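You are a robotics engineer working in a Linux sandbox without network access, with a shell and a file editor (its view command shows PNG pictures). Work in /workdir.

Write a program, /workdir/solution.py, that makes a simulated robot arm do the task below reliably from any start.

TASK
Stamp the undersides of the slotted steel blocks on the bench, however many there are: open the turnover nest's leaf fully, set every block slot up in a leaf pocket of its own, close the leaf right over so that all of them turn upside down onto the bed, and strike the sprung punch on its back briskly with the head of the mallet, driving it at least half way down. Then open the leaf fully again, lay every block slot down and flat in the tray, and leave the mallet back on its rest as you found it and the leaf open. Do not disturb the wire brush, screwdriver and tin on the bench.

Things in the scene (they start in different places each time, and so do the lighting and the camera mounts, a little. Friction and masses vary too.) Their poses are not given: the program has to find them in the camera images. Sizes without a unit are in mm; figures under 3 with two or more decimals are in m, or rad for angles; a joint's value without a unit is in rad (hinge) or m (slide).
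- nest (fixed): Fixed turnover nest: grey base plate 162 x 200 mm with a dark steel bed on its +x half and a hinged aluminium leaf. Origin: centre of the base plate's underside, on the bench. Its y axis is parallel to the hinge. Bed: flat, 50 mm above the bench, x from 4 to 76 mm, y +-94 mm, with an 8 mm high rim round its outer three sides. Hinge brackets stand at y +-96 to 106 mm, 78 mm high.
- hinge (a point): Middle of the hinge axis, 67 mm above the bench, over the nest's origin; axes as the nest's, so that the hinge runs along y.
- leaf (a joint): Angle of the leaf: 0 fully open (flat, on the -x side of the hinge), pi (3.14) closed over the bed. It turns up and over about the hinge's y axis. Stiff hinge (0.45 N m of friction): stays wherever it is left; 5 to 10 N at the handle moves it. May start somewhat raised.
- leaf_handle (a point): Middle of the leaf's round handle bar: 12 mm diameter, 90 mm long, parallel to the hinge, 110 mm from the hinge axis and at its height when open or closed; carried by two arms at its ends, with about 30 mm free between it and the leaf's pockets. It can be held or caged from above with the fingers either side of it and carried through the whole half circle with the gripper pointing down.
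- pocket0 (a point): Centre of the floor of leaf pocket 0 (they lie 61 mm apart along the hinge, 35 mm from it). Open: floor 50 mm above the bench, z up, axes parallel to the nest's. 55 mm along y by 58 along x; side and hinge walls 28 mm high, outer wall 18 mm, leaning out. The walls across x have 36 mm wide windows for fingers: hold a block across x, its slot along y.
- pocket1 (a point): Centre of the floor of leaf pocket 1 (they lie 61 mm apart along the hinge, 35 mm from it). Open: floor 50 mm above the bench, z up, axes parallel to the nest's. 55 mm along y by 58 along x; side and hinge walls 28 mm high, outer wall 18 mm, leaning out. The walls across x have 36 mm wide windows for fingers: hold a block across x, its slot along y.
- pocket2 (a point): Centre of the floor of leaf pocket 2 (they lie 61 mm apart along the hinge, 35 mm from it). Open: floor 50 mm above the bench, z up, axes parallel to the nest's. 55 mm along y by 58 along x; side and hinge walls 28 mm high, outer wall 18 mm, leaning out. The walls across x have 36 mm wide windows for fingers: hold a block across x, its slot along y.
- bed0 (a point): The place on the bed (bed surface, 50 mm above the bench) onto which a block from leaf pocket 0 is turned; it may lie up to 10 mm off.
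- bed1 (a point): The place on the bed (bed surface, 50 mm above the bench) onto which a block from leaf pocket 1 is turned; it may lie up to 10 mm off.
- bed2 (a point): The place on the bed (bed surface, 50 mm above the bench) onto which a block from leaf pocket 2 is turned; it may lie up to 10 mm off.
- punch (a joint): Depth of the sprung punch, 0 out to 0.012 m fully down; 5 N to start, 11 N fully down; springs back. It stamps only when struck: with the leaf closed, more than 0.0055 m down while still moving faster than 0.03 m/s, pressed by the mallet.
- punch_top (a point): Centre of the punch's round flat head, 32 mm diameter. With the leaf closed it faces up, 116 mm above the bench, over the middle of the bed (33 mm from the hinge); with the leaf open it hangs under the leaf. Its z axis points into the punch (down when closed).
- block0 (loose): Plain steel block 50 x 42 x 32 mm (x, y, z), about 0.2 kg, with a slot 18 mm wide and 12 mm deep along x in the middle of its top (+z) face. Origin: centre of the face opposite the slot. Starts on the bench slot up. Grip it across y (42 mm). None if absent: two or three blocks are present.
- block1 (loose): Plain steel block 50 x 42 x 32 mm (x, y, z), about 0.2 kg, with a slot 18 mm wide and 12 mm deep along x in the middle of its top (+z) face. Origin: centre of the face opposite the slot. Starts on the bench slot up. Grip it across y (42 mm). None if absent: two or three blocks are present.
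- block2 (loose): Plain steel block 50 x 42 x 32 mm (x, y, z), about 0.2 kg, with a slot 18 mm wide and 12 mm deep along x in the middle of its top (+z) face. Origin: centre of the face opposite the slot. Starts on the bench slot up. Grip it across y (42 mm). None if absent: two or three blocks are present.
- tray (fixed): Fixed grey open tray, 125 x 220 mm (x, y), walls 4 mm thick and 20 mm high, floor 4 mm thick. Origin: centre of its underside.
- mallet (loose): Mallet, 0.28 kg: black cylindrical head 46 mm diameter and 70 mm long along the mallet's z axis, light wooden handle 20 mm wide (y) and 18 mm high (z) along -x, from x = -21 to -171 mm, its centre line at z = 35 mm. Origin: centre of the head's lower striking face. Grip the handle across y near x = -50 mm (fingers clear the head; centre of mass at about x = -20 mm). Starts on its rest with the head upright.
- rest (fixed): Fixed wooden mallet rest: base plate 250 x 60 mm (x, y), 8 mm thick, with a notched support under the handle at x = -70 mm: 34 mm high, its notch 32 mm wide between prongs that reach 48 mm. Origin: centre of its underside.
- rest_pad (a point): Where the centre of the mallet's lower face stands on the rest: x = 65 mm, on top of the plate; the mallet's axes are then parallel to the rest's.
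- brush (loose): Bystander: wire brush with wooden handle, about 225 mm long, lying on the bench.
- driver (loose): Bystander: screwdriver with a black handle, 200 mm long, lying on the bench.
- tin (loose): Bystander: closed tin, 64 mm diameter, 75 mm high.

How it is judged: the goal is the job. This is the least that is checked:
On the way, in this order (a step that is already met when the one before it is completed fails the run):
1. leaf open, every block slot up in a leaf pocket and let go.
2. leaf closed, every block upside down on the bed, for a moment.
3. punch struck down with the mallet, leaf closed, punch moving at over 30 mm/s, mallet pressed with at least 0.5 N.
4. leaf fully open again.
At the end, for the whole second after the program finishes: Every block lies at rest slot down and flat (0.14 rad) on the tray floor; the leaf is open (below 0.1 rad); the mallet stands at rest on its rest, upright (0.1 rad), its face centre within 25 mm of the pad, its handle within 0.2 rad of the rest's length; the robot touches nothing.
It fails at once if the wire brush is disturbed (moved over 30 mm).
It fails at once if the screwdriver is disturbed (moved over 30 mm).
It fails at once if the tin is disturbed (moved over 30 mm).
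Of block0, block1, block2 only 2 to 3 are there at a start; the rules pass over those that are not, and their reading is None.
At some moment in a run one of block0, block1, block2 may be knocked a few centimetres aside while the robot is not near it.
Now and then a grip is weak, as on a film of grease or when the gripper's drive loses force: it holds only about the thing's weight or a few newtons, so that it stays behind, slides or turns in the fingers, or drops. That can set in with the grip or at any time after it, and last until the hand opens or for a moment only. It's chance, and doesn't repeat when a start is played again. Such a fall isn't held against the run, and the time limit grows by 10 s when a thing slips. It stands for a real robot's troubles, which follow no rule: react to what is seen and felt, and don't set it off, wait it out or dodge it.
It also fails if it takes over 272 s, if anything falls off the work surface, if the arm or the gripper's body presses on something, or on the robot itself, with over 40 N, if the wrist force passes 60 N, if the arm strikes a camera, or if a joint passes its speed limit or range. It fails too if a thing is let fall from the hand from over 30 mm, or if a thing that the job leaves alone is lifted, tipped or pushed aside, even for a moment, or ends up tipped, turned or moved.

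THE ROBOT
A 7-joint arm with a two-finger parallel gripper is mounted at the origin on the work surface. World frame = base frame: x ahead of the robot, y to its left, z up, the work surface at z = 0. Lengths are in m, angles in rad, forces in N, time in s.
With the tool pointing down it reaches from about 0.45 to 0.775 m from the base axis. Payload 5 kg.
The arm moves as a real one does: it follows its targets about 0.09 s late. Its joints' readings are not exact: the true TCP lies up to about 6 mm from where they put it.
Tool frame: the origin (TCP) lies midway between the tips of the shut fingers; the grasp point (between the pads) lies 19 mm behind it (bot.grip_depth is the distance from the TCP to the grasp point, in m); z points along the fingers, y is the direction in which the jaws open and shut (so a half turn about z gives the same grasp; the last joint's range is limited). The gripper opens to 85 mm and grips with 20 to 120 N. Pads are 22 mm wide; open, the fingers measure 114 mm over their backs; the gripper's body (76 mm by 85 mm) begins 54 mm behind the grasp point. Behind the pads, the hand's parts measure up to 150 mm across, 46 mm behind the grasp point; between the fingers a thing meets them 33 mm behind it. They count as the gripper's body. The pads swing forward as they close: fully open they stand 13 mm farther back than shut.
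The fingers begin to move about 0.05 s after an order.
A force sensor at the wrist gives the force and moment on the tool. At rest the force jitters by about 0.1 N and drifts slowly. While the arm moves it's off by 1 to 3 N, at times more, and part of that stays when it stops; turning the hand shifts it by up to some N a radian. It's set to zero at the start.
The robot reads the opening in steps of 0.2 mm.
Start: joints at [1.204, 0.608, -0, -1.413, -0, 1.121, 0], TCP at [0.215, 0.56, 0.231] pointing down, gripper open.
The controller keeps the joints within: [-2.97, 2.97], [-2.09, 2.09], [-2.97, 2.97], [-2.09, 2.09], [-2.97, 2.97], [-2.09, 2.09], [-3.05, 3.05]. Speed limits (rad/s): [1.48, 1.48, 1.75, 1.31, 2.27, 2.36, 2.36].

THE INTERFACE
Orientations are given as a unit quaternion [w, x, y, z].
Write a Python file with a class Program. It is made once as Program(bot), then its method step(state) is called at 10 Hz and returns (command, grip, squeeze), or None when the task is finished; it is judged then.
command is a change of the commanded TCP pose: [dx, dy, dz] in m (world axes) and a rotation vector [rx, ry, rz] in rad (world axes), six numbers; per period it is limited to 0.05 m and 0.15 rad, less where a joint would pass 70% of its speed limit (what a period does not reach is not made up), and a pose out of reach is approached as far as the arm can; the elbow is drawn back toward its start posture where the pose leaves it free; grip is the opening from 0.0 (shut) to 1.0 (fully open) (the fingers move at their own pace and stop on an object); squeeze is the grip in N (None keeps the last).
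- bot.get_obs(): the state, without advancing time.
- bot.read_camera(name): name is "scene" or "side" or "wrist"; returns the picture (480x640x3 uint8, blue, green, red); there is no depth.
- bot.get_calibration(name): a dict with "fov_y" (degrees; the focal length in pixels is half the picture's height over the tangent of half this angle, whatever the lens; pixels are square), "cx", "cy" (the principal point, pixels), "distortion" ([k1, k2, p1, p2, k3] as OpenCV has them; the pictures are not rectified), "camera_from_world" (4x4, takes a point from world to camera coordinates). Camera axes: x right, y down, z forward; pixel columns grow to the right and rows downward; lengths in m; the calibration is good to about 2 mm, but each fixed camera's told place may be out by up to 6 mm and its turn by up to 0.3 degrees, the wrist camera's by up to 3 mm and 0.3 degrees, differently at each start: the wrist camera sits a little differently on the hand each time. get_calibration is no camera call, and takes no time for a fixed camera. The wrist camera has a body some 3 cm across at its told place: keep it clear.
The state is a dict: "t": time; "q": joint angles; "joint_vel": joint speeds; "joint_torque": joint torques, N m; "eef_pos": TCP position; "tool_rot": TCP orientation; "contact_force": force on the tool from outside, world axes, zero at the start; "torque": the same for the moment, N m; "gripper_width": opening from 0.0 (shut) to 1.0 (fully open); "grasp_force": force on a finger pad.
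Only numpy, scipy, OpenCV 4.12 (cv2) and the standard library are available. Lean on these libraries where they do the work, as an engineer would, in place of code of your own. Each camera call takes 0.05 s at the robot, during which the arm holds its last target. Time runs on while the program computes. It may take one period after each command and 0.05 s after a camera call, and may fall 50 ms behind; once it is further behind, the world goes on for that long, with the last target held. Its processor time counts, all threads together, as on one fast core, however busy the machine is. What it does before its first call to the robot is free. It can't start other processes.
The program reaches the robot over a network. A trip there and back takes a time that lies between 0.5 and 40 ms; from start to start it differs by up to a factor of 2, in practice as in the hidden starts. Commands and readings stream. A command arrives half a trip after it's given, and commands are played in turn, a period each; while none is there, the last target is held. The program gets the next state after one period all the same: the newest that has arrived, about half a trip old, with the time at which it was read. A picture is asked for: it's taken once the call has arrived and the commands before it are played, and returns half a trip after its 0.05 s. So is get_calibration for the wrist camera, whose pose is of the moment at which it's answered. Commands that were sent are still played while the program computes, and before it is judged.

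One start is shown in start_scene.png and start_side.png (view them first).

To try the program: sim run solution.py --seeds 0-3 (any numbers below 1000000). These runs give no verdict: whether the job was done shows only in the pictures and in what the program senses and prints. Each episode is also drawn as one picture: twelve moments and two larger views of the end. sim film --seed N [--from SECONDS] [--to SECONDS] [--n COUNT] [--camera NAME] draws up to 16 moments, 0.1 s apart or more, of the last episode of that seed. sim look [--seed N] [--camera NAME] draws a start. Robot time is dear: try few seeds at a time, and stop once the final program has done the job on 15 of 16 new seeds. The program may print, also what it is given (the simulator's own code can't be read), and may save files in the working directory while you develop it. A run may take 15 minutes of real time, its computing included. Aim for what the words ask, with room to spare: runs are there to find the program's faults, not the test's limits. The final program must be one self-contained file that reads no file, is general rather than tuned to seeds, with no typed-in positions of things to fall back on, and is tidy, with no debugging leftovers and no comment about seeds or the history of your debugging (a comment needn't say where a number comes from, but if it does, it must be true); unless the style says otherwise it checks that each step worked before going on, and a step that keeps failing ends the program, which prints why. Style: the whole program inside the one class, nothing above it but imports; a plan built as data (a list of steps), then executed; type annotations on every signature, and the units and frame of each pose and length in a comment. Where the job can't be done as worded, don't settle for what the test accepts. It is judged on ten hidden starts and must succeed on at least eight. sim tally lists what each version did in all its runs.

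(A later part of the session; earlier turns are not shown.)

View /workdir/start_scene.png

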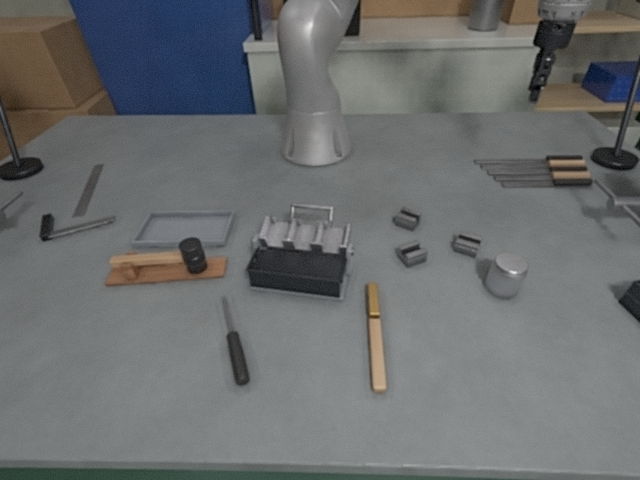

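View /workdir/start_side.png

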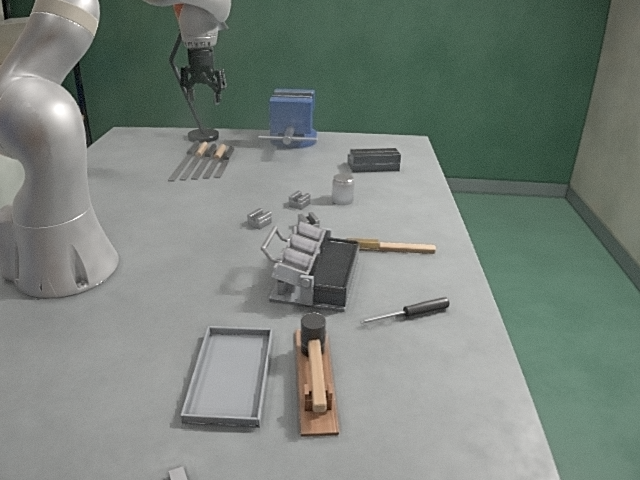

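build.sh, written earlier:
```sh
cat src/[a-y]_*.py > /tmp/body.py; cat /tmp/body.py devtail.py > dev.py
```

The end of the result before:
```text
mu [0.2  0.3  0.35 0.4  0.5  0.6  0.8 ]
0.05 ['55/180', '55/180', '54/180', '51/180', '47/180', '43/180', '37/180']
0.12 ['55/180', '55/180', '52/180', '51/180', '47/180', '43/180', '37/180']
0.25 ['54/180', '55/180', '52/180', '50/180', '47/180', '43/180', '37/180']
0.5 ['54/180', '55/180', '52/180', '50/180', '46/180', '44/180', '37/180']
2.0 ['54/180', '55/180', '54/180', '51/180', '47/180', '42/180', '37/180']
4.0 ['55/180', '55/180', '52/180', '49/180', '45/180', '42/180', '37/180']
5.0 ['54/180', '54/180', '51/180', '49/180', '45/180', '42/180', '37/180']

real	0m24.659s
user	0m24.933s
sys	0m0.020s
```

```bash
cd /workdir; python3 - <<'E'
def sub(f,a,b):
    s=open(f).read(); assert a in s,(f,a); open(f,'w').write(s.replace(a,b))
s=open('src/b_models.py').read()
a=s.index("        base = self.make_shape"); b=s.index("        block = self.make_shape")
s=s[:a]+'''        piers = [(y0 * s, y1 * s) for y0, y1 in ((18, 43), (79, 94)) for s in sides]
        base = self.make_shape(8, [
            (-81, 81, -100, 100, 0, 5), (4, 76, -94, 94, 5, 50), (76, 80.5, -94, 94, 5, 58),
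            *[(4, 76, 94 * s, 99 * s, 5, 58) for s in sides],
            *[(-12, 12, 96 * s, 106 * s, 5, 78) for s in sides]])
        leaf = self.make_shape(6, [
            (-71, -3.5, -94, 94, 42, 50),
            *[(-64.5, -6, y0 * s, y1 * s, 50, 78) for y0, y1 in ((27.5, 33.5), (88.5, 94))
              for s in sides],
            *[(-6, -2, *pier, 50, 78) for pier in piers],
            *[(-73.5, -69, *pier, 66, 67) for pier in piers]],
            rods=[((-110, -42, 67), (-110, 42, 67), 6)], discs=[(-33, 0, 18, 16)], hinged=True)
'''+s[b:]
s=s.replace("(-125, 125, -30, 30, 0, 8)])","(-190, 60, -30, 30, -8, 0)])")
s=s.replace('''"rest": (rest,), "pads"''','''"rest": (mallet, rest), "pads"''')
s=s.replace("the pads' is the tool frame.","the pads' is the tool frame;\n        the rest's is that of the mallet standing on it.")
open('src/b_models.py','w').write(s)

f='src/c_vision.py'
sub(f,'''    def score(self, thing: Thing, views: Sequence[View], others: Sequence[Thing] = ()) -> float:
        """Share of a thing's edges that lie on the pictures' edges; less if few are in sight."""''','''    def scored(self, thing: Thing, views: Sequence[View], others: Sequence[Thing] = ()) -> Thing:
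        """The thing with its score and evidence; `others` may hide parts of it."""''')
sub(f,'''        return float(total / max(count, 0.25 * sum(len(s.points) for s in thing.shapes)))''','''        count = max(count, 0.25 * sum(len(shape.points) for shape in thing.shapes))
        return replace(thing, score=total / count, evidence=total - 0.3 * count)''')
sub(f,"return replace(thing, score=self.score(thing, views, others))","return self.scored(thing, views, others)")
sub(f,'''others: Sequence[Thing] = ()) -> Thing:
        """Pulls''','''others: Sequence[Thing] = (),
            axes: np.ndarray = np.eye(3)) -> Thing:
        """Pulls''')
sub(f,'''        spread: how far it may be off in x, y, z (world, m), about x, y, z (world, rad) and in
        the leaf angle (rad); 0 holds that coordinate.''','''        spread: how far it may be off along (m) and about (rad) the three `axes` (columns, world)
        and in the leaf angle (rad); 0 holds that coordinate.''')
sub(f,"np.c_[pull, np.cross(points - thing.pose[:3, 3], pull), swing]","np.c_[pull @ axes, np.cross(points - thing.pose[:3, 3], pull) @ axes, swing]")
sub(f,"first.pose[:3, 3] + total[:3], total[3:6])","first.pose[:3, 3] + axes @ total[:3], axes @ total[3:6])")
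f='src/a_head.py'
sub(f,"        score: float = 0.0    # how well its edges were seen, 0 to 1\n","        score: float = 0.0    # share of its edges in sight that the pictures show, 0 to 1\n        evidence: float = 0.0  # number of edge samples shown beyond what chance gives\n")
sub(f,"        args: tuple = ()\n","        args: tuple = ()\n        check_first: bool = False  # the action is done only if the check fails\n")
sub(f,"from typing","from operator import attrgetter\nfrom typing")
sub(f,"import least_squares","import least_squares, linear_sum_assignment")
sub(f,"    class Fault(","""    @dataclass
    class Load:
        \"\"\"A thing that is carried.\"\"\"
        thing: "Program.Thing"  # its pose follows the hand
        in_hand: np.ndarray   # tool from thing, m
        source: np.ndarray    # world pose at which it was picked up, m

    class Fault(""")
s=open(f).read()
a=s.index("        self.nest = self.tray"); b=s.index("        self.job =")
s=s[:a]+'''        self.load: Optional[Program.Load] = None
        self.unsure = False                   # after a fault things may lie anywhere
        self.nest = self.tray = self.mallet = self.rest = None  # Things, once surveyed
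        self.blocks: list[Program.Thing] = []
        self.pocket_ys: list[float] = []      # of each block's pocket, nest frame, m
        self.free_spot = np.zeros(2)          # an empty place on the bench, world x, y; m
'''+s[b:]
s=s.replace("    CELL =","    SEEN = 0.42               # least score of a block or mallet that counts as found\n    SLIDE = (0.004, 0.004, 0, 0, 0, 0.1, 0)      # spread (see fit) of a thing lying level\n    TUMBLE = (0.004, 0.004, 0.004, 0.1, 0.1, 0.1, 0)  # spread of a thing lying any way\n    CELL =")
open(f,'w').write(s)
f='src/d_motion.py'
sub(f,'''        if self.held_width and self.width() < self.held_width - 0.005:
            self.held_width = 0.0
''','''        if self.load:
            self.load.thing.pose = self.tool() @ self.load.in_hand
        if self.held_width and self.width() < self.held_width - 0.004:
            self.held_width, self.load = 0.0, None
''')
sub(f,'''        self.opening, self.squeeze, self.held_width = opening, squeeze or self.squeeze, 0.0
        yield from self.wait(2)
        for _ in range(15):
            before = self.width()
            yield from self.wait(1)''','''        self.opening, self.squeeze = opening, squeeze or self.squeeze
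        self.held_width, self.load = 0.0, None
        yield from self.send(self.target, 55)
        for _ in range(15):
            before = self.width()
            yield from self.send(self.target, 45)''')
sub(f,"(width + 0.01, width + 0.005, width + 0.002, width - 0.001)","(width + 0.006, width + 0.003, width + 0.001, width - 0.001)")
E
cat > src/e_task.py <<'E'
    # ------------------------------------------------------------------ the plan

    def make_plan(self) -> list[Step]:
        """The job as a list of steps, for the blocks that were found."""
        step, numbers = self.Step, range(len(self.blocks))
        load = self.load_block, self.check_loaded
        unload = self.unload_block, self.check_unloaded
        return [
            step("open the leaf", self.open_leaf, self.check_leaf_open),
            *[step(f"set block {n} in its pocket", *load, (n,)) for n in numbers],
            *[step(f"block {n} is still in its pocket", *load, (n,), True) for n in numbers[-2::-1]],
            step("close the leaf", self.close_leaf, self.check_leaf_closed),
            step("strike the punch", self.strike_punch, self.check_strike),
            step("put the mallet back", self.return_mallet, self.check_mallet),
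            step("open the leaf again", self.open_leaf, self.check_leaf_open),
            *[step(f"lay block {n} in the tray", *unload, (n,)) for n in numbers],
            *[step(f"block {n} is still in the tray", *unload, (n,), True) for n in numbers[-2::-1]],
            step("the mallet is still on its rest", self.return_mallet, self.check_mallet, (), True)]

    def run_job(self) -> Motion:
        """Surveys the bench, then executes the plan."""
        if (yield from self.execute([self.Step("survey the bench", self.survey)])) \
                and (yield from self.execute(self.make_plan())):
            print(f"Done: {len(self.blocks)} blocks stamped in {self.state['t']:.0f} s.")

    def execute(self, plan: Sequence[Step]) -> Motion:
        """Does and checks each step, retrying a failed one; returns whether all worked."""
        for step in plan:
            for attempt in range(self.ATTEMPTS):
                try:
                    if attempt or not step.check_first:
                        yield from step.action(*step.args)
                    if step.check:
                        yield from step.check(*step.args)
                    break
                except self.Fault as fault:
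                    reason = fault
                    print(f"{self.state['t']:.0f} s, '{step.name}': {reason}.")
                yield from self.withdraw()
            else:
                print(f"Stopped: '{step.name}' failed {self.ATTEMPTS} times; last, {reason}.")
                return False
        return True

    def withdraw(self) -> Motion:
        """After a fault: puts what is still carried back where it was, lets go and backs off."""
        self.unsure = True
        self.target = self.tool()
        try:
            if self.load:
                source = self.load.source
                if self.apart(source, self.load.thing.pose) > 0.015:
                    yield from self.move(self.raised(self.target, 0.015), speed=0.05, limit=55)
                    yield from self.carry_over(source, 0.025)
                yield from self.set_down(source)
        except self.Fault as fault:
            print(f"{self.state['t']:.0f} s, while putting it back: {fault}.")
        self.held_width, self.load = 0.0, None
        self.opening = float(np.clip(self.width() + 0.01, 0.028, self.FULL_OPENING))
        back = self.target @ self.frame((0, 0, -0.04))
        for pose in [self.target] * 2 + self.path([back], 0.1):
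            yield from self.send(pose, np.inf)

    # ------------------------------------------------------------------ the survey

    def survey(self) -> Motion:
        """Sweeps the camera over the arm's reach and finds every thing that the job needs."""
        self.opening = self.FULL_OPENING
        views = []
        for y in (0.34, 0.13, -0.08, -0.29):  # TCP, world, m
            yield from self.move(self.hand_down((0.57, y, 0.35), np.pi / 2), speed=0.35)
            if not views:
                self.calibrate_mount()
            views.append(self.look())
        found = {}
        for name, height, turn, count in (("base", 0, 2 * np.pi, 3), ("tray", 0, np.pi, 3),
                                          ("rest", 0.008, 2 * np.pi, 3),
                                          ("block", 0.016, np.pi, 14)):
            template = self.Thing(self.models[name], self.frame((0, 0, height)))
            places = self.search(template, views, (0.58, 0), (0.24, 0.47),
                                 np.arange(0, turn, 0.1 if name == "block" else 0.05), count)
            spread = self.SLIDE if name == "block" else (0.004, 0.004, 0.002, 0, 0, 0.1, 0)
            found[name] = self.ranked([self.fit(place, views, spread) for place in places])
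            self.note(name, found[name])
            if found[name][0].score < 0.3:
                raise self.Fault(f"the {name} was not found")
        self.nest = self.fit_nest(found["base"][0], views[1:3])
        self.tray, self.rest = found["tray"][0], found["rest"][0]
        self.mallet = replace(self.rest, shapes=self.models["mallet"])
        self.blocks = self.distinct(found["block"])[:3]
        self.note("blocks", self.blocks)
        if len(self.blocks) < 2:
            raise self.Fault("fewer than two blocks were seen")
        order = np.argsort([self.apart(block.pose, self.nest.pose) for block in self.blocks])
        self.blocks = [self.blocks[k] for k in order]
        side = np.sign(self.local(self.nest, self.blocks[-1])[1, 3])
        self.pocket_ys = [side * row * self.POCKET_PITCH for row in (-1, 0, 1)][-len(order):]
        self.free_spot = self.find_free_spot(views)
        yield from self.find_nest()

    def note(self, name, things): pass

    def calibrate_mount(self) -> None:
        """Corrects the camera's place on the hand from where it sees the fully open pads."""
        view, tool = self.look(), self.tool()
        pads = self.fit(self.Thing(self.models["pads"], tool),
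                        [view._replace(clear=np.ones_like(view.clear))],
                        (0.003, 0.003, 0.003, 0, 0, 0, 0), (16, 10, 6, 3, 2))
        self.note("pads", [pads])
        if pads.score > 0.5:
            self.mount_error = self.mount_error + self.apply(np.linalg.inv(tool), pads.pose[:3, 3])

    def find_free_spot(self, views: Sequence[View]) -> np.ndarray:
        """The place within easy reach that is farthest from any edge; world x, y in m."""
        corner, size = np.array([0.3, -0.5]), np.array([220, 400])  # world, m; cells
        busy = self.plan_field(views, corner, size, 0.0).max(0) > 0.5
        busy = cv2.blur(busy.astype(np.float32), (5, 5)) > 0.25
        room = cv2.distanceTransform(np.pad(~busy, 1).astype(np.uint8), cv2.DIST_L2, 5)[1:-1, 1:-1]
        places = corner + self.CELL * np.stack(np.meshgrid(*map(np.arange, size)), axis=-1)
        room[np.abs(np.linalg.norm(places, axis=2) - 0.59) > 0.1] = 0
        self.note(f"spot {places.reshape(-1, 2)[room.argmax()]} {room.max() * self.CELL}", [])
        return places.reshape(-1, 2)[room.argmax()]

    @staticmethod
    def ranked(things: Sequence[Thing]) -> list[Thing]:
        """Things in the order of their evidence, the best first."""
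        return sorted(things, key=attrgetter("evidence"), reverse=True)

    def distinct(self, blocks: Sequence[Thing]) -> list[Thing]:
        """Those of the block fits that are good and don't overlap a better one."""
        kept: list[Program.Thing] = []
        for block in self.ranked(blocks):
            if block.score > self.SEEN and all(self.apart(block.pose, other.pose) > 0.04
                                               for other in kept):
                kept.append(block)
        return kept

    @staticmethod
    def apart(first: np.ndarray, second: np.ndarray) -> float:
        """Level distance between two world poses, m."""
        return float(np.linalg.norm(first[:2, 3] - second[:2, 3]))

    @staticmethod
    def local(base: Thing, thing: Thing) -> np.ndarray:
        """A thing's pose in the frame of `base`, m."""
        return np.linalg.inv(base.pose) @ thing.pose

    # ------------------------------------------------------------------ the leaf

    def fit_nest(self, nest: Thing, views: Sequence[View]) -> Thing:
        """The nest's pose and leaf angle that suit the pictures best, starting from `nest`."""
        spread = (0.004, 0.004, 0.003, 0, 0, 0.02, 0.05)
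        trials = [replace(nest, shapes=self.models["nest"], angle=angle)
                  for angle in np.linspace(0, np.pi, 48)]
        support = np.zeros(len(trials))
        for (k, trial), view in itertools.product(enumerate(trials), views):
            _, pixels, normals, hinged = self.visible_edges(trial, view)
            support[k] += (self.edge_support(view, pixels[hinged], normals[hinged]) - 0.2).sum()
        best = self.ranked([self.fit(trials[k], views, spread)
                            for k in np.argsort(-support)[:5]])[0]
        # The many parallel edges can hold a fit one wall's width off, so try those places too.
        nudges = (0, 0, 0), (0.005, 0, 0), (-0.005, 0, 0), (0, 0.006, 0), (0, -0.006, 0)
        return self.ranked([self.fit(replace(best, pose=best.pose @ self.frame(nudge)), views,
                                     spread, (4, 3, 2, 2)) for nudge in nudges])[0]

    def find_nest(self) -> Motion:
        """Measures the nest and its leaf's angle from above."""
        self.opening = self.FULL_OPENING
        above = self.hand_down(self.apply(self.nest.pose, (0, 0, 0.26)),
                               self.yaw_of(self.nest.pose) + np.pi / 2)
        yield from self.travel(above @ self.frame((0.02, 0, 0)))
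        nest = self.fit_nest(self.nest, [self.look()])
        self.note("nest", [nest])
        if nest.score < 0.35:
            raise self.Fault("the nest can't be made out")
        self.nest = nest

    def handle_point(self, angle: float) -> np.ndarray:
        """Middle of the leaf's handle at a leaf angle (rad); world, m."""
        return self.apply(self.nest.pose @ self.leaf_turn(angle), self.HANDLE)

    def swing_leaf(self, goal: float) -> Motion:
        """Takes the handle and carries the leaf to its stop at angle `goal` (0 or pi).

        If the leaf comes down on a block it is carried back open. Returns whether it wasn't.
        """
        if self.unsure:
            yield from self.find_nest()
            self.unsure = False
        grasp = self.hand_down(self.handle_point(self.nest.angle) - (0, 0, self.bot.grip_depth),
                               self.yaw_of(self.nest.pose) + np.pi / 2)
        self.opening = 0.028
        yield from self.travel(self.raised(grasp, 0.035))
        yield from self.move(grasp, speed=0.08)
        unloaded = self.state["contact_force"]
        yield from self.grip(0.012, 20)
        short = yield from self.follow_arc(goal, unloaded)
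        blocked = goal > 1 and 0.1 < short < 0.6
        if blocked:
            yield from self.follow_arc(0.0, unloaded)
        self.target = self.tool() if False else self.target
        yield from self.let_go(0.028)
        return not blocked

    def follow_arc(self, goal: float, unloaded: np.ndarray) -> Motion:
        """Carries the handle toward the leaf angle `goal` until the leaf meets something.

        `unloaded` is the free hand's force reading (world, N). Returns the angle left, rad.
        """
        angle, sense = self.nest.angle, 1 if goal > 1 else -1
        start = self.frame(-self.handle_point(angle)) @ self.target
        stride, give = 0.0, 0.0  # rad per period; m by which the hand has yielded outward
        while (left := (goal - angle) * sense) > -0.1:
            axes = (self.nest.pose @ self.leaf_turn(angle))[:3, :3]
            inward, _, along = (self.state["contact_force"] - unloaded) @ axes
            if stride > 0 and -sense * along > (13 if left < 0.6 else 22):
                break
            stride = min(stride + 0.012, np.interp(left, (0.03, 0.1, 0.35, 0.55),
                                                   (0.007, 0.018, 0.018, 0.055)))
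            angle += sense * stride
            give = np.clip(0.97 * give - 0.00005 * (inward - np.clip(inward, -2, 2)), -0.006, 0.006)
            self.nest.angle = float(np.clip(angle, 0, np.pi))
            yield from self.send(self.frame(self.handle_point(angle) - give * axes[:, 0]) @ start, 45)
        yield from self.ease_off()
        return left

    def open_leaf(self) -> Motion:
        """Opens the leaf fully."""
        yield from self.swing_leaf(0.0)

    def close_leaf(self) -> Motion:
        """Closes the leaf, which turns the blocks over onto the bed.

        Slippery blocks can slide so far out that the leaf's outer wall lands on them; they are
        then pushed back and the leaf is closed again.
        """
        for block, y in zip(self.blocks, self.pocket_ys):
            block.pose = self.nest.pose @ self.frame((0.042, y, self.DECK_Z + 0.016),
                                                     np.pi * np.array([1, 1, 0]) / np.sqrt(2))
        if (yield from self.swing_leaf(np.pi)):
            return
        print(f"{self.state['t']:.0f} s: the leaf came down on a block; pushing the blocks back.")
        for number in range(len(self.blocks)):
            yield from self.push_block_in(number)
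        if not (yield from self.swing_leaf(np.pi)):
            raise self.Fault("something keeps the leaf from closing")

    def check_leaf(self, goal: float) -> Motion:
        """Sees that the leaf lies at angle `goal` (rad)."""
        yield from self.find_nest()
        if abs(self.nest.angle - goal) > 0.05:
            raise self.Fault(f"the leaf stands at {self.nest.angle:.2f} rad")
        self.nest.angle = goal

    def check_leaf_open(self) -> Motion:
        """Sees that the leaf is fully open."""
        yield from self.check_leaf(0.0)

    def check_leaf_closed(self) -> Motion:
        """Sees that the leaf is fully closed, which it can be only on blocks lying flat."""
        yield from self.check_leaf(np.pi)

    # ------------------------------------------------------------------ carrying

    def pick_up(self, thing: Thing, grasp: np.ndarray, width: float, squeeze: float) -> Motion:
        """Grips a thing `width` (m) wide at the world TCP pose `grasp`, lifts it a little and
        sees that it came along."""
        self.opening = width + (0.011 if width > 0.03 else 0.02)
        yield from self.move(grasp @ self.frame((0, 0, -0.04)))
        yield from self.move(grasp, speed=0.08)
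        yield from self.grip(width, squeeze)
        in_hand = np.linalg.inv(grasp) @ thing.pose
        self.load = self.Load(thing, in_hand, thing.pose)
        yield from self.move(self.raised(grasp, 0.012), speed=0.06)
        self.see_load()
        shift = np.linalg.inv(in_hand) @ self.load.in_hand
        if np.linalg.norm(shift[:3, 3]) > 0.006 or shift[2, 2] < np.cos(0.08) \
                or self.state["grasp_force"] < 0.5 * squeeze:
            raise self.Fault("the grip doesn't hold")

    def see_load(self) -> None:
        """Measures how the carried thing sits in the hand."""
        view, tool = self.look(), self.tool()
        spread = (0.003, 0.001, 0.003, 0, 0.05, 0, 0)  # it can slide and turn between the pads
        pivot = self.frame((0, 0, -self.bot.grip_depth))
        fits = []
        for slips in ([(0, 0)], itertools.product((0, 0.007, 0.014), np.arange(-0.9, 1, 0.15))):
            for slide, turn in slips:
                pose = tool @ pivot @ self.frame((0, 0, slide), (0, turn, 0)) \
                    @ np.linalg.inv(pivot) @ self.load.in_hand
                fits.append(self.fit(replace(self.load.thing, pose=pose), [view], spread,
                                     (12, 7, 4, 2), axes=tool[:3, :3]))
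            seen = self.ranked(fits)[0]
            if seen.score > self.SEEN + 0.05:
                break
        self.note("held", [seen, replace(seen, pose=tool @ self.load.in_hand)])
        if seen.score < self.SEEN - 0.1:
            raise self.Fault("the thing in the hand can't be made out")
        self.load.in_hand = np.linalg.inv(tool) @ seen.pose

    def hand_for(self, goal: np.ndarray) -> np.ndarray:
        """World TCP pose that brings the carried thing to the world pose `goal`."""
        return goal @ np.linalg.inv(self.load.in_hand)

    def carry_over(self, goal: np.ndarray, rise: float) -> Motion:
        """Carries the load to `rise` (m) above the world pose `goal` and measures it again."""
        hover = self.raised(self.hand_for(goal), rise)
        yield from self.travel(hover, 0.112 if self.nest.angle < 1 else 0.152)
        self.see_load()

    def set_down(self, goal: np.ndarray, ledge: float = 0.0) -> Motion:
        """Lowers the load onto the world pose `goal` by feel and lets go.

        `ledge` (m above the goal) is where it might catch on something; it creeps past there.
        """
        place, unloaded = self.hand_for(goal), self.state["contact_force"]
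        stages = [(ledge + 0.003, 0.04), (ledge - 0.002, 0.01)] if ledge else []
        for rise, speed in (*stages, (0.004, 0.05), (-0.007, 0.008)):
            if (yield from self.descend(self.raised(place, rise), speed, 5, unloaded)):
                break
        self.note(f"touch {self.tool()[2, 3] - place[2, 3]:.4f}", [])
        if self.tool()[2, 3] - place[2, 3] > 0.007 and ledge:
            raise self.Fault("it caught on something on the way down")
        yield from self.let_go(self.held_width + 0.011)

    def let_go(self, opening: float) -> Motion:
        """Opens the fingers to `opening` (m) and draws the hand back."""
        yield from self.set_fingers(opening)
        yield from self.move(self.target @ self.frame((0, 0, -0.04)), speed=0.15)

E
cat > src/f_blocks.py <<'E'
    # ------------------------------------------------------------------ the blocks

    def surroundings(self, number: int) -> list[Thing]:
        """Everything known but one block."""
        return [self.nest, self.tray, self.rest, *self.blocks[:number], *self.blocks[number + 1:]]

    def find_block(self, number: int) -> Motion:
        """Measures a block, and those beside it, from close above."""
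        self.opening = self.FULL_OPENING
        block = self.blocks[number]
        if not self.unsure:
            yield from self.travel(self.hand_down(block.pose[:3, 3] + (0, 0, 0.13),
                                                  self.yaw_of(block.pose)))
            view, height = self.look(), block.pose[2, 3]
            template = replace(block, pose=self.frame((0, 0, height),
                                                      (np.pi * (block.pose[2, 2] < 0), 0, 0)))
            places = self.search(template, [view], block.pose[:2, 3], (0.09, 0.09),
                                 np.arange(0, np.pi, 0.08), 10)
            fits = self.distinct([self.fit(place, [view], self.SLIDE, (7, 4, 2, 2),
                                           [self.nest, self.tray]) for place in places])
            self.note("block", fits)
            gaps = np.array([[np.linalg.norm(fit.pose[:3, 3] - known.pose[:3, 3]) for fit in fits]
                             for known in self.blocks])
            matched = [(known, fit) for known, fit in zip(*linear_sum_assignment(np.sqrt(gaps)))
                       if gaps[known, fit] < 0.08
                       and abs(self.blocks[known].pose[2, 3] - height) < 0.01]
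            for known, fit in matched:
                self.blocks[known] = fits[fit]
            if number in dict(matched):
                return
        yield from self.hunt_block(number)
        self.unsure = False

    def hunt_block(self, number: int) -> Motion:
        """Finds a block that may have fallen or tumbled, from three sides."""
        centre, views = self.blocks[number].pose[:3, 3] * (1, 1, 0), []
        for offset in ((0.05, 0, 0.2), (0, 0.06, 0.2), (-0.05, 0, 0.2)):  # world, m
            yield from self.travel(self.hand_down(self.in_reach(centre + offset), np.pi / 2))
            views.append(self.look())
        self.blocks[number] = self.fit_fallen_block(number, views)

    @staticmethod
    def in_reach(position: np.ndarray) -> np.ndarray:
        """The nearest position (world, m) at which the hand can point down."""
        radius = np.hypot(*position[:2])
        return np.r_[position[:2] * np.clip(radius, 0.45, 0.74) / radius, position[2]]

    def fit_fallen_block(self, number: int, views: Sequence[View]) -> Thing:
        """The likeliest pose of a block near where it was last known, on any face and level."""
        last, others = self.blocks[number], self.surroundings(number)
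        levels = (0, self.DECK_Z, 0.078) if self.apart(last.pose, self.nest.pose) < 0.2 else (0,)
        faces = (((0, 0, 0), 0.016, np.pi), ((np.pi, 0, 0), 0.016, np.pi),
                 ((np.pi / 2, 0, 0), 0.021, 2 * np.pi), ((0, np.pi / 2, 0), 0.025, 2 * np.pi))
        fits = []
        for level, (tilt, half, turn) in itertools.product(levels, faces):
            template = replace(last, pose=self.frame((0, 0, self.nest.pose[2, 3] + level + half), tilt))
            places = self.search(template, views, last.pose[:2, 3], (0.1, 0.1),
                                 np.arange(0, turn, 0.1), 6)
            fits += [self.fit(place, views, self.TUMBLE, (7, 4, 2), others) for place in places
                     if all(np.linalg.norm(place.pose[:3, 3] - other.pose[:3, 3]) > 0.03
                            for other in others[3:])][:3]
        best = self.ranked(fits)[0]
        self.note("hunt", self.ranked(fits))
        if best.score < self.SEEN - 0.05:
            raise self.Fault("the block can't be found")
        return best

    def block_grasp(self, block: np.ndarray, across: int) -> np.ndarray:
        """World TCP pose for gripping a block from its top face, across its own axis `across`."""
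        top = int(np.abs(block[2, :3]).argmax())
        up = block[:3, top] * np.sign(block[2, top])
        level = self.hand_down(block[:3, 3], np.arctan2(*block[1::-1, across]) + np.pi / 2)
        jaws = block[:3, across] * np.sign(block[:3, across] @ level[:3, 1])
        grasp = self.frame(block[:3, 3] + up * (self.BLOCK_HALF[top] - 0.023))
        grasp[:3, :3] = np.c_[np.cross(jaws, -up), jaws, -up]
        return grasp

    def move_block(self, number: int, goal: np.ndarray, ledge: float) -> Motion:
        """Brings a block to the world pose `goal`, or to that pose turned end for end."""
        block = self.blocks[number]
        if block.pose[:3, 2] @ goal[:3, 2] < 0.75:
            raise self.Fault("the block lies on the wrong face")
        yield from self.pick_up(block, self.block_grasp(block.pose, 1), 0.042, 22)
        if self.hand_for(goal)[:3, 0] @ self.block_grasp(goal, 1)[:3, 0] < 0:
            goal = goal @ self.frame(rotvec=(0, 0, np.pi))
        yield from self.carry_over(goal, ledge + 0.01)
        yield from self.set_down(goal, ledge)
        block.pose = goal

    def pocket_pose(self, number: int) -> np.ndarray:
        """World pose of a block in its pocket."""
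        return self.nest.pose @ self.frame(
            (self.POCKET_X, self.pocket_ys[number], self.DECK_Z + 0.016), (0, 0, np.pi / 2))

    def in_pocket(self, number: int) -> bool:
        """Whether a block was last seen slot up on the floor of its pocket."""
        error = np.linalg.inv(self.pocket_pose(number)) @ self.blocks[number].pose
        return bool((np.abs(error[:3, 3]) < (0.005, 0.01, 0.005)).all()
                    and error[2, 2] > np.cos(0.08) and abs(error[0, 0]) > np.cos(0.2))

    def load_block(self, number: int) -> Motion:
        """Sets a block slot up in its pocket."""
        if self.unsure:
            yield from self.find_nest()
        yield from self.find_block(number)
        if not self.in_pocket(number):
            yield from self.move_block(number, self.pocket_pose(number), 0.028)

    def check_loaded(self, number: int) -> Motion:
        """Sees that a block sits in its pocket."""
        yield from self.find_block(number)
        if not self.in_pocket(number):
            raise self.Fault("the block is not seated in its pocket")

    def push_block_in(self, number: int) -> Motion:
        """Pushes a block on the bed, between the open fingers, to where the leaf clears it."""
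        yield from self.find_block(number)
        block = self.blocks[number]
        excess = self.local(self.nest, block)[0, 3] + self.POCKET_X  # nest frame, m
        if excess < 0.007:
            return
        around = self.block_grasp(block.pose, 1)
        self.opening = 0.053
        yield from self.move(self.raised(around, 0.03))
        yield from self.move(around, speed=0.08)
        inward = -self.nest.pose[:3, 0]
        yield from self.move(self.frame(inward * (excess + 0.003)) @ around, speed=0.04)
        block.pose = self.frame(inward * (excess - 0.003)) @ block.pose
        yield from self.move(self.raised(self.frame(inward * excess) @ around, 0.004),
                             self.raised(self.frame(inward * excess) @ around, 0.04), speed=0.1)

    def in_tray(self, number: int) -> bool:
        """Whether a block was last seen slot down and flat on the tray's floor."""
        pose = self.local(self.tray, self.blocks[number])
        reach = np.abs(pose[:3, 3]) + np.abs(pose[:3, :3]) @ self.BLOCK_HALF  # tray frame, m
        return bool((reach < (0.062, 0.11, 0.043)).all() and pose[2, 2] < -np.cos(0.07))

    def tray_pose(self, number: int) -> np.ndarray:
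        """World pose for a block slot down in the tray, as far from the nest as there is room."""
        far = -np.sign(self.local(self.tray, self.nest)[1, 3])
        poses = [self.tray.pose @ self.frame((0, far * y, self.TRAY_FLOOR + 0.016),
                                             np.pi * np.array([1, 1, 0]) / np.sqrt(2))
                 for y in np.linspace(0.068, -0.068, 35)]  # tray frame, m
        room = [min(0.066, *(self.apart(pose, other.pose)
                             for other in self.surroundings(number)[3:])) for pose in poses]
        return poses[int(np.argmax(room))]

    def unload_block(self, number: int) -> Motion:
        """Lays a block slot down in the tray."""
        yield from self.find_block(number)
        if not self.in_tray(number):
            yield from self.move_block(number, self.tray_pose(number), 0.032)

    def check_unloaded(self, number: int) -> Motion:
        """Sees that a block lies in the tray."""
        yield from self.find_block(number)
        if not self.in_tray(number):
            raise self.Fault("the block is not lying flat in the tray")

E
cat > src/g_mallet.py <<'E'
    # ------------------------------------------------------------------ the mallet

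    def mallet_grasp(self) -> np.ndarray:
        """World TCP pose for gripping the mallet's handle."""
        pose = self.mallet.pose
        grasp = pose @ self.frame((-0.048, 0, 0.037 - self.bot.grip_depth), (np.pi, 0, 0))
        if grasp[:3, 0] @ self.hand_down(grasp[:3, 3], self.yaw_of(pose))[:3, 0] < 0:
            return grasp @ self.frame(rotvec=(0, 0, np.pi))
        return grasp

    def find_mallet(self) -> Motion:
        """Measures the mallet from above."""
        self.opening = self.FULL_OPENING
        above = self.apply(self.mallet.pose, (-0.05, 0, 0)) * (1, 1, 0) + (0, 0, 0.22)
        yield from self.travel(self.hand_down(self.in_reach(above), self.yaw_of(self.mallet.pose)))
        view = self.look()
        if self.apart(self.mallet.pose, self.rest.pose) < 0.03:
            rest = self.fit(self.rest, [view], (0.004, 0.004, 0.002, 0, 0, 0.05, 0), (7, 4, 2, 2))
            self.note("rest", [rest])
            if not self.unsure and rest.score > self.SEEN and not hasattr(self, "rr"):
                self.rest = self.rr = rest
        template = replace(self.mallet, pose=self.frame((0, 0, self.rest.pose[2, 3])))
        places = self.search(template, [view], self.mallet.pose[:2, 3], (0.1, 0.1),
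                             np.arange(0, 2 * np.pi, 0.05), 3)
        mallet = self.ranked([self.fit(place, [view], self.SLIDE, (7, 4, 2, 2)) for place in places])[0]
        self.note("mallet", [mallet])
        if mallet.score < self.SEEN:
            raise self.Fault("the mallet can't be found standing upright")
        self.mallet, self.unsure = mallet, False

    def strike_punch(self) -> Motion:
        """Fetches the mallet and drives the punch most of the way down with one brisk blow."""
        yield from self.find_mallet()
        yield from self.pick_up(self.mallet, self.mallet_grasp(), 0.02, 100)
        goal = self.frame(self.apply(self.nest.pose, self.PUNCH), (0, 0, self.yaw_of(self.rest.pose)))
        yield from self.carry_over(goal, 0.02)
        touch = self.hand_for(goal)
        yield from self.move(self.raised(touch, 0.02))
        unloaded = self.state["contact_force"]
        for rise in (0.014, 0.003, *[-0.0095] * 5):  # of the face over the punch's top, m
            yield from self.send(self.raised(touch, rise), 40)
        self.blow = (self.state["contact_force"] - unloaded)[2]
        self.note(f"blow {self.blow:.1f}", [])
        yield from self.move(self.raised(touch, 0.02))

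    def check_strike(self) -> Motion:
        """Feels from the spring's force that the punch went more than half way down."""
        yield from self.wait(0)
        if self.blow < 8:
            raise self.Fault(f"the punch pushed back with only {self.blow:.1f} N")

    def return_mallet(self) -> Motion:
        """Stands the mallet on its rest as it was found."""
        if not self.load:
            yield from self.find_mallet()
            if self.mallet_at_rest():
                return
            yield from self.pick_up(self.mallet, self.mallet_grasp(), 0.02, 100)
        yield from self.carry_over(self.rest.pose, 0.024)
        yield from self.set_down(self.rest.pose, 0.014)

    def mallet_at_rest(self) -> bool:
        """Whether the mallet was last seen standing where it was found."""
        error = self.local(self.rest, self.mallet)
        return bool(np.linalg.norm(error[:3, 3]) < 0.008 and abs(self.yaw_of(error)) < 0.06
                    and error[2, 2] > np.cos(0.05))

    def check_mallet(self) -> Motion:
        """Sees that the mallet stands on its rest."""
        yield from self.find_mallet()
        if not self.mallet_at_rest():
            raise self.Fault("the mallet is not on its rest as it was found")
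E
python3 - <<'E'
def sub(f,a,b):
    s=open(f).read(); assert a in s,(f,a); open(f,'w').write(s.replace(a,b))
f='/workdir/src/d_motion.py'
sub(f,"                yield from self.send(self.frame(self.tool()[:3, 3] - pose[:3, 3]) @ pose, 45)\n","                yield from self.ease_off()\n")
sub(f,"    def set_fingers(",'''    def ease_off(self) -> Motion:
        """Takes the target's height back to the hand's, so that it presses no further."""
        yield from self.send(self.raised(self.target, self.tool()[2, 3] - self.target[2, 3]), 55)

    def set_fingers(''')
sub('/workdir/src/e_task.py',"        self.target = self.tool() if False else self.target\n","")
E
cat > runs.sh <<'E'
sh build.sh; sim run dev.py --seeds $1 > last.txt; cat last.txt >> all.txt
E
sh runs.sh 1,8; cut -c1-190 last.txt
```

```text
seed 1: ran (155.51 s, 5.28 s of it while the program computed)
  peaks (forces smoothed over 0.04 s; joint_speed as a share of its limit): {'wrist_N': 41.17, 'joint_speed': 0.57}
  printed:
    key 7561
    1.7 #0 pads | [568.3, 340.3, 352.5] y1.57 up[-0.0, 0.0, -1.0] a0.000 s0.83
    6.1 #4 base | [575.5, 40.2, 3.2] y0.17 up a0.000 s0.45 | [442.8, -281.8, 0.7] y0.10 up a0.000 s0.30 | [653.9, 52.5, 3.3] y-2.99 up a0.000 s0.27
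    6.1 #4 tray | [451.5, -289.1, 1.6] y0.11 up a0.000 s0.58 | [443.8, -224.6, 0.0] y0.11 up a0.000 s0.24 | [632.1, 39.1, 4.4] y0.19 up a0.000 s0.20
    6.1 #4 rest | [619.5, -239.3, 8.3] y1.51 up a0.000 s0.59 | [608.6, -430.2, 4.0] y-1.63 up a0.000 s0.43 | [607.7, -450.4, 3.4] y-1.63 up a0.000 s0.43
    6.1 #4 block | [549.7, 264.0, 16.0] y1.11 up a0.000 s0.64 | [435.4, 267.0, 16.0] y1.63 up a0.000 s0.58 | [510.3, 365.7, 16.0] y1.36 up a0.000 s0.72 | [539.6, 359.4, 16.0] y1.36 up a0.000
    6.1 #4 blocks | [549.7, 264.0, 16.0] y1.11 up a0.000 s0.64 | [435.4, 267.0, 16.0] y1.63 up a0.000 s0.58 | [510.3, 365.7, 16.0] y1.36 up a0.000 s0.72
    6.1 #4 spot [0.3925 0.405 ] 0.09340698271989822
    10.3 #5 nest | [577.0, 39.6, 1.1] y0.17 up a0.195 s0.61
    17.6 #6 nest | [576.9, 39.7, 1.4] y0.17 up a0.005 s0.63
    19.3 #7 block | [550.0, 264.5, 16.0] y1.13 up a0.000 s0.68
    22.7 #8 held | [550.4, 265.7, 30.2] y1.13 up[0.02, 0.0, 1.0] a0.000 s0.58 | [549.9, 264.5, 27.9] y1.13 up a0.000 s0.58
    24.9 #9 held | [552.9, -26.3, 105.2] y1.74 up a0.000 s0.62 | [552.9, -26.5, 105.3] y1.74 up a0.000 s0.62
    27.6 #9 touch 0.0003
    29.4 #10 block | [552.1, -26.9, 67.4] y1.75 up a0.000 s0.62
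    31.3 #11 block | [436.7, 266.9, 16.0] y1.62 up a0.000 s0.70 | [510.7, 360.3, 16.0] y1.36 up a0.000 s0.52
    34.7 #12 held | [436.5, 267.6, 29.6] y1.62 up a0.000 s0.50 | [436.6, 266.9, 27.9] y1.62 up a0.000 s0.50
    36.7 #13 held | [542.3, 33.9, 105.4] y1.74 up a0.000 s0.54 | [542.3, 33.6, 105.3] y1.74 up a0.000 s0.54
    39.4 #13 touch 0.0006
    41.2 #14 block | [551.9, -26.9, 67.4] y1.75 up a0.000 s0.72 | [541.5, 33.5, 67.4] y1.75 up a0.000 s0.65
    43.2 #15 block | [484.3, 406.4, 16.0] y1.35 up a0.000 s0.58
    46.6 #16 held | [484.3, 407.0, 30.0] y1.35 up a0.000 s0.62 | [484.2, 406.4, 27.9] y1.35 up a0.000 s0.62
    48.9 #17 held | [531.7, 93.8, 105.1] y1.74 up a0.000 s0.52 | [531.8, 93.7, 105.3] y1.74 up a0.000 s0.52
    51.7 #17 touch -0.0000
    53.5 #18 block | [541.5, 33.1, 67.4] y1.75 up a0.000 s0.73 | [531.0, 94.1, 67.4] y1.74 up a0.000 s0.68
    54.4 #19 block | [552.0, -26.8, 67.4] y1.75 up a0.000 s0.73 | [531.2, 93.8, 67.4] y1.74 up a0.000 s0.74 | [541.6, 32.9, 67.4] y1.75 up a0.000 s0.65
    55.2 #20 block | [541.7, 33.3, 67.4] y1.75 up a0.000 s0.69 | [552.1, -27.0, 67.4] y1.75 up a0.000 s0.62
    73 s: the leaf came down on a block; pushing the blocks back.
    74.2 #21 block | [624.5, 47.7, 67.4] y1.75 up[0.0, 0.0, -1.0] a0.000 s0.81 | [635.6, -12.2, 67.4] y1.76 up[0.0, 0.0, -1.0] a0.000 s0.54
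    78.7 #22 block | [624.1, 47.6, 67.4] y1.75 up[0.0, 0.0, -1.0] a0.000 s0.67 | [623.4, -14.1, 67.4] y1.76 up[0.0, 0.0, -1.0] a0.000 s0.63 | [613.9, 108.2, 67.4] y1.74 up[0.0, 0.0, -1.0] a0
    83.2 #23 block | [613.1, 45.6, 67.4] y1.75 up[0.0, 0.0, -1.0] a0.000 s0.77 | [613.7, 108.0, 67.4] y1.73 up[0.0, 0.0, -1.0] a0.000 s0.49
    99.8 #24 nest | [576.2, 39.8, 2.6] y0.17 up a3.143 s0.70
    102.0 #25 rest | [620.4, -238.6, 7.2] y1.51 up a0.000 s0.65
    102.0 #25 mallet | [620.6, -238.5, 7.2] y1.51 up a0.000 s0.72
    105.8 #26 held | [620.1, -242.7, 6.7] y1.51 up[-0.06, 0.0, 1.0] a0.000 s0.43 | [620.5, -238.5, 19.1] y1.51 up a0.000 s0.43
    106 s, 'strike the punch': the grip doesn't hold.
    107.3 #26 touch -0.0019
    110.1 #27 rest | [619.8, -238.5, 7.5] y1.51 up a0.000 s0.63
    110.1 #27 mallet | [619.3, -238.4, 7.2] y1.51 up a0.000 s0.74
    113.8 #28 held | [619.2, -240.7, 18.0] y1.51 up[-0.02, 0.0, 1.0] a0.000 s0.48 | [619.3, -238.4, 19.2] y1.51 up a0.000 s0.48
    115.9 #29 held | [608.5, 45.0, 138.3] y1.51 up a0.000 s0.43 | [608.6, 45.6, 138.5] y1.51 up a0.000 s0.43
    117.3 #29 blow 7.0
    118 s, 'strike the punch': the punch pushed back with only 7.0 N.
    120.8 #30 held | [619.2, -238.3, 32.3] y1.51 up a0.000 s0.47 | [619.2, -238.3, 32.2] y1.51 up a0.000 s0.47
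    122.4 #30 touch 0.0006
    125.2 #31 rest | [617.8, -236.2, 7.6] y1.52 up a0.000 s0.43
    125.2 #31 mallet | [617.8, -236.3, 7.2] y1.52 up a0.000 s0.71
    128.8 #32 held | [617.8, -238.0, 18.2] y1.52 up a0.000 s0.45 | [617.8, -236.3, 19.2] y1.52 up a0.000 s0.45
    131.1 #33 held | [608.5, 45.0, 138.2] y1.51 up a0.000 s0.46 | [608.6, 45.6, 138.6] y1.51 up a0.000 s0.46
    132.5 #33 blow 6.7
    133 s, 'strike the punch': the punch pushed back with only 6.7 N.
    135.9 #34 held | [617.7, -236.5, 32.1] y1.52 up a0.000 s0.49 | [617.7, -236.2, 32.2] y1.52 up a0.000 s0.49
    137.5 #34 touch -0.0000
    140.3 #35 rest | [619.5, -238.5, 7.4] y1.49 up a0.000 s0.31
    140.3 #35 mallet | [616.7, -234.3, 7.2] y1.52 up a0.000 s0.70
    144.0 #36 held | [616.5, -236.4, 18.0] y1.52 up a0.000 s0.51 | [616.6, -234.3, 19.2] y1.52 up a0.000 s0.51
    146.1 #37 held | [608.5, 45.2, 138.4] y1.51 up a0.000 s0.47 | [608.6, 45.6, 138.6] y1.51 up a0.000 s0.47
    147.3 #37 blow 6.7
    148 s, 'strike the punch': the punch pushed back with only 6.7 N.
    150.7 #38 held | [616.6, -234.1, 32.3] y1.52 up a0.000 s0.49 | [616.5, -234.2, 32.2] y1.52 up a0.000 s0.49
    152.3 #38 touch -0.0001
    Stopped: 'strike the punch' failed 4 times; last, the punch pushed back with only 6.7 N.
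seed 8: ran (172.86 s, 6.64 s of it while the program computed)
  peaks (forces smoothed over 0.04 s; joint_speed as a share of its limit): {'wrist_N': 49.62, 'joint_speed': 0.54}
  printed:
    key 49496
    1.7 #0 pads | [569.2, 340.7, 352.6] y1.57 up[-0.0, 0.0, -1.0] a0.000 s0.81
    6.1 #4 base | [574.1, 14.3, 1.6] y0.08 up a0.000 s0.46 | [571.4, 40.2, -1.0] y0.09 up a0.000 s0.24 | [558.9, -290.3, 2.3] y3.06 up a0.000 s0.23
    6.1 #4 tray | [617.2, -292.8, 1.9] y3.06 up a0.000 s0.53 | [619.3, -279.5, -1.2] y3.10 up a0.000 s0.35 | [625.2, -240.4, -0.9] y3.03 up a0.000 s0.23
    6.1 #4 rest | [440.6, -241.0, 7.6] y1.49 up a0.000 s0.43 | [419.8, -439.0, -6.9] y-1.66 up a0.000 s0.39 | [423.7, -422.0, 8.1] y-1.70 up a0.000 s0.30
    6.1 #4 block | [445.2, 244.9, 16.0] y1.41 up a0.000 s0.58 | [496.7, 371.6, 16.0] y1.82 up a0.000 s0.65 | [457.3, 245.1, 16.0] y1.40 up a0.000 s0.39 | [508.4, 374.7, 16.0] y1.81 up a0.000
    6.1 #4 blocks | [445.2, 244.9, 16.0] y1.41 up a0.000 s0.58 | [496.7, 371.6, 16.0] y1.82 up a0.000 s0.65
    6.1 #4 spot [0.6025 0.3   ] 0.08949223160743713
    10.3 #5 nest | [575.4, 15.8, 1.8] y0.07 up a0.164 s0.59
    17.4 #6 nest | [575.6, 15.8, 2.3] y0.07 up a0.013 s0.62
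    19.2 #7 block | [445.2, 244.6, 16.0] y1.40 up a0.000 s0.70
    22.6 #8 held | [444.6, 245.1, 16.1] y1.40 up a0.000 s0.57 | [445.1, 244.6, 27.9] y1.40 up a0.000 s0.57
    23 s, 'set block 0 in its pocket': the grip doesn't hold.
    24.6 #8 touch -0.0051
    28.2 #9 nest | [575.6, 15.7, 2.3] y0.07 up a0.013 s0.63
    31.8 #12 hunt | [445.9, 244.4, 16.1] y1.40 up a0.000 s0.65 | [445.8, 244.3, 15.1] y1.40 up[0.02, 0.01, -1.0] a0.000 s0.59 | [445.2, 239.7, 6.8] y1.35 up[-0.97, -0.01, 0.23] a0.000 s0.44 
    35.8 #13 held | [445.6, 245.5, 18.4] y1.40 up a0.000 s0.57 | [445.9, 244.4, 28.1] y1.40 up a0.000 s0.57
    36 s, 'set block 0 in its pocket': the grip doesn't hold.
    38.1 #13 touch -0.0068
    41.7 #14 nest | [575.7, 15.8, 2.6] y0.07 up a0.012 s0.64
    45.2 #17 hunt | [446.4, 243.5, 16.1] y1.40 up a0.000 s0.65 | [446.4, 243.4, 15.1] y1.40 up[0.02, 0.01, -1.0] a0.000 s0.60 | [442.1, 244.1, 9.4] y-1.73 up[-0.03, 1.0, -0.04] a0.000 s0.43 
    49.3 #18 held | [446.0, 244.6, 30.0] y1.40 up a0.000 s0.60 | [446.4, 243.5, 28.1] y1.40 up a0.000 s0.60
    51.2 #19 held | [541.4, 13.2, 106.1] y1.64 up a0.000 s0.70 | [540.7, 13.3, 106.5] y1.64 up a0.000 s0.70
    54.1 #19 touch -0.0008
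    55.9 #20 block | [540.2, 12.9, 68.6] y1.64 up a0.000 s0.80
    58.0 #21 block | [501.7, 423.5, 16.0] y1.78 up a0.000 s0.74
    61.5 #22 held | [501.6, 423.4, 28.5] y1.78 up a0.000 s0.61 | [501.7, 423.5, 28.0] y1.78 up a0.000 s0.61
    63.9 #23 held | [536.4, 74.4, 107.9] y1.64 up a0.000 s0.60 | [536.3, 74.1, 106.6] y1.64 up a0.000 s0.60
    67.0 #23 touch -0.0016
    68.8 #24 block | [539.8, 13.2, 68.6] y1.64 up a0.000 s0.82 | [535.8, 74.5, 68.6] y1.64 up a0.000 s0.79
    69.7 #25 block | [540.2, 13.0, 68.6] y1.64 up a0.000 s0.78 | [536.2, 75.1, 68.6] y1.64 up a0.000 s0.74
    87 s: the leaf came down on a block; pushing the blocks back.
    88.6 #26 block | [624.2, 19.6, 68.6] y1.63 up[0.0, 0.0, -1.0] a0.000 s0.84 | [620.0, 79.6, 68.6] y1.62 up[0.0, 0.0, -1.0] a0.000 s0.83 | [630.2, -30.3, 68.6] y1.64 up[0.0, 0.0, -1.0] a0.
    93.2 #27 block | [612.9, 19.3, 68.6] y1.62 up[0.0, 0.0, -1.0] a0.000 s0.74 | [619.8, 79.6, 68.6] y1.61 up[0.0, 0.0, -1.0] a0.000 s0.72 | [553.5, 84.5, 68.6] y1.64 up[0.0, 0.0, -1.0] a0.0
    109.3 #28 nest | [574.3, 16.0, 3.2] y0.07 up a3.128 s0.59
    112.0 #29 rest | [442.2, -241.1, 5.9] y1.48 up a0.000 s0.59
    112.0 #29 mallet | [442.3, -240.7, 5.9] y1.48 up a0.000 s0.67
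    115.7 #30 held | [442.0, -242.3, 17.8] y1.48 up a0.000 s0.54 | [442.3, -240.6, 17.8] y1.48 up a0.000 s0.54
    117.8 #31 held | [607.2, 17.9, 138.9] y1.48 up a0.000 s0.45 | [607.1, 18.4, 139.1] y1.48 up a0.000 s0.45
    119.3 #31 blow 7.0
    120 s, 'strike the punch': the punch pushed back with only 7.0 N.
    122.8 #32 held | [442.1, -240.4, 31.0] y1.48 up a0.000 s0.51 | [442.1, -240.5, 30.9] y1.48 up a0.000 s0.51
    124.3 #32 touch 0.0005
    127.2 #33 rest | [441.7, -241.3, 3.9] y1.48 up a0.000 s0.57
    127.2 #33 mallet | [442.2, -239.0, 5.9] y1.48 up a0.000 s0.72
    130.8 #34 held | [442.0, -240.6, 17.8] y1.48 up a0.000 s0.54 | [442.2, -239.0, 17.9] y1.48 up a0.000 s0.54
    133.0 #35 held | [607.1, 17.7, 138.9] y1.48 up a0.000 s0.45 | [607.1, 18.4, 139.2] y1.48 up a0.000 s0.45
    134.5 #35 blow 6.5
    135 s, 'strike the punch': the punch pushed back with only 6.5 N.
    138.0 #36 held | [442.1, -239.0, 31.0] y1.48 up a0.000 s0.50 | [442.1, -238.9, 30.9] y1.48 up a0.000 s0.50
    139.4 #36 touch 0.0008
    142.2 #37 rest | [442.1, -237.8, 5.0] y1.48 up a0.000 s0.57
    142.2 #37 mallet | [442.2, -237.2, 5.9] y1.47 up a0.000 s0.75
    145.9 #38 held | [441.9, -238.9, 17.7] y1.47 up a0.000 s0.53 | [442.2, -237.2, 17.9] y1.47 up a0.000 s0.53
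    148.1 #39 held | [607.1, 17.7, 138.9] y1.48 up a0.000 s0.45 | [607.1, 18.4, 139.2] y1.48 up a0.000 s0.45
    149.5 #39 blow 6.9
    150 s, 'strike the punch': the punch pushed back with only 6.9 N.
    153.0 #40 held | [442.1, -236.9, 31.1] y1.47 up a0.000 s0.49 | [442.1, -237.1, 30.9] y1.47 up a0.000 s0.49
    154.6 #40 touch 0.0006
    157.4 #41 rest | [441.6, -238.8, 1.8] y1.48 up a0.000 s0.50
    157.4 #41 mallet | [442.2, -235.5, 5.9] y1.47 up a0.000 s0.75
    161.1 #42 held | [441.9, -237.1, 17.8] y1.47 up a0.000 s0.53 | [442.1, -235.5, 17.9] y1.47 up a0.000 s0.53
    163.3 #43 held | [607.1, 17.8, 138.9] y1.48 up a0.000 s0.49 | [607.1, 18.4, 139.2] y1.48 up a0.000 s0.49
    164.6 #43 blow 6.4
    165 s, 'strike the punch': the punch pushed back with only 6.4 N.
    168.1 #44 held | [442.0, -235.3, 31.0] y1.47 up a0.000 s0.49 | [442.0, -235.4, 30.9] y1.47 up a0.000 s0.49
    169.6 #44 touch 0.0005
    Stopped: 'strike the punch' failed 4 times; last, the punch pushed back with only 6.4 N.
seed 1 drawn, picture: /workdir/pics/film_15_1.png
seed 8 drawn, picture: /workdir/pics/film_15_8.png
2 run
```

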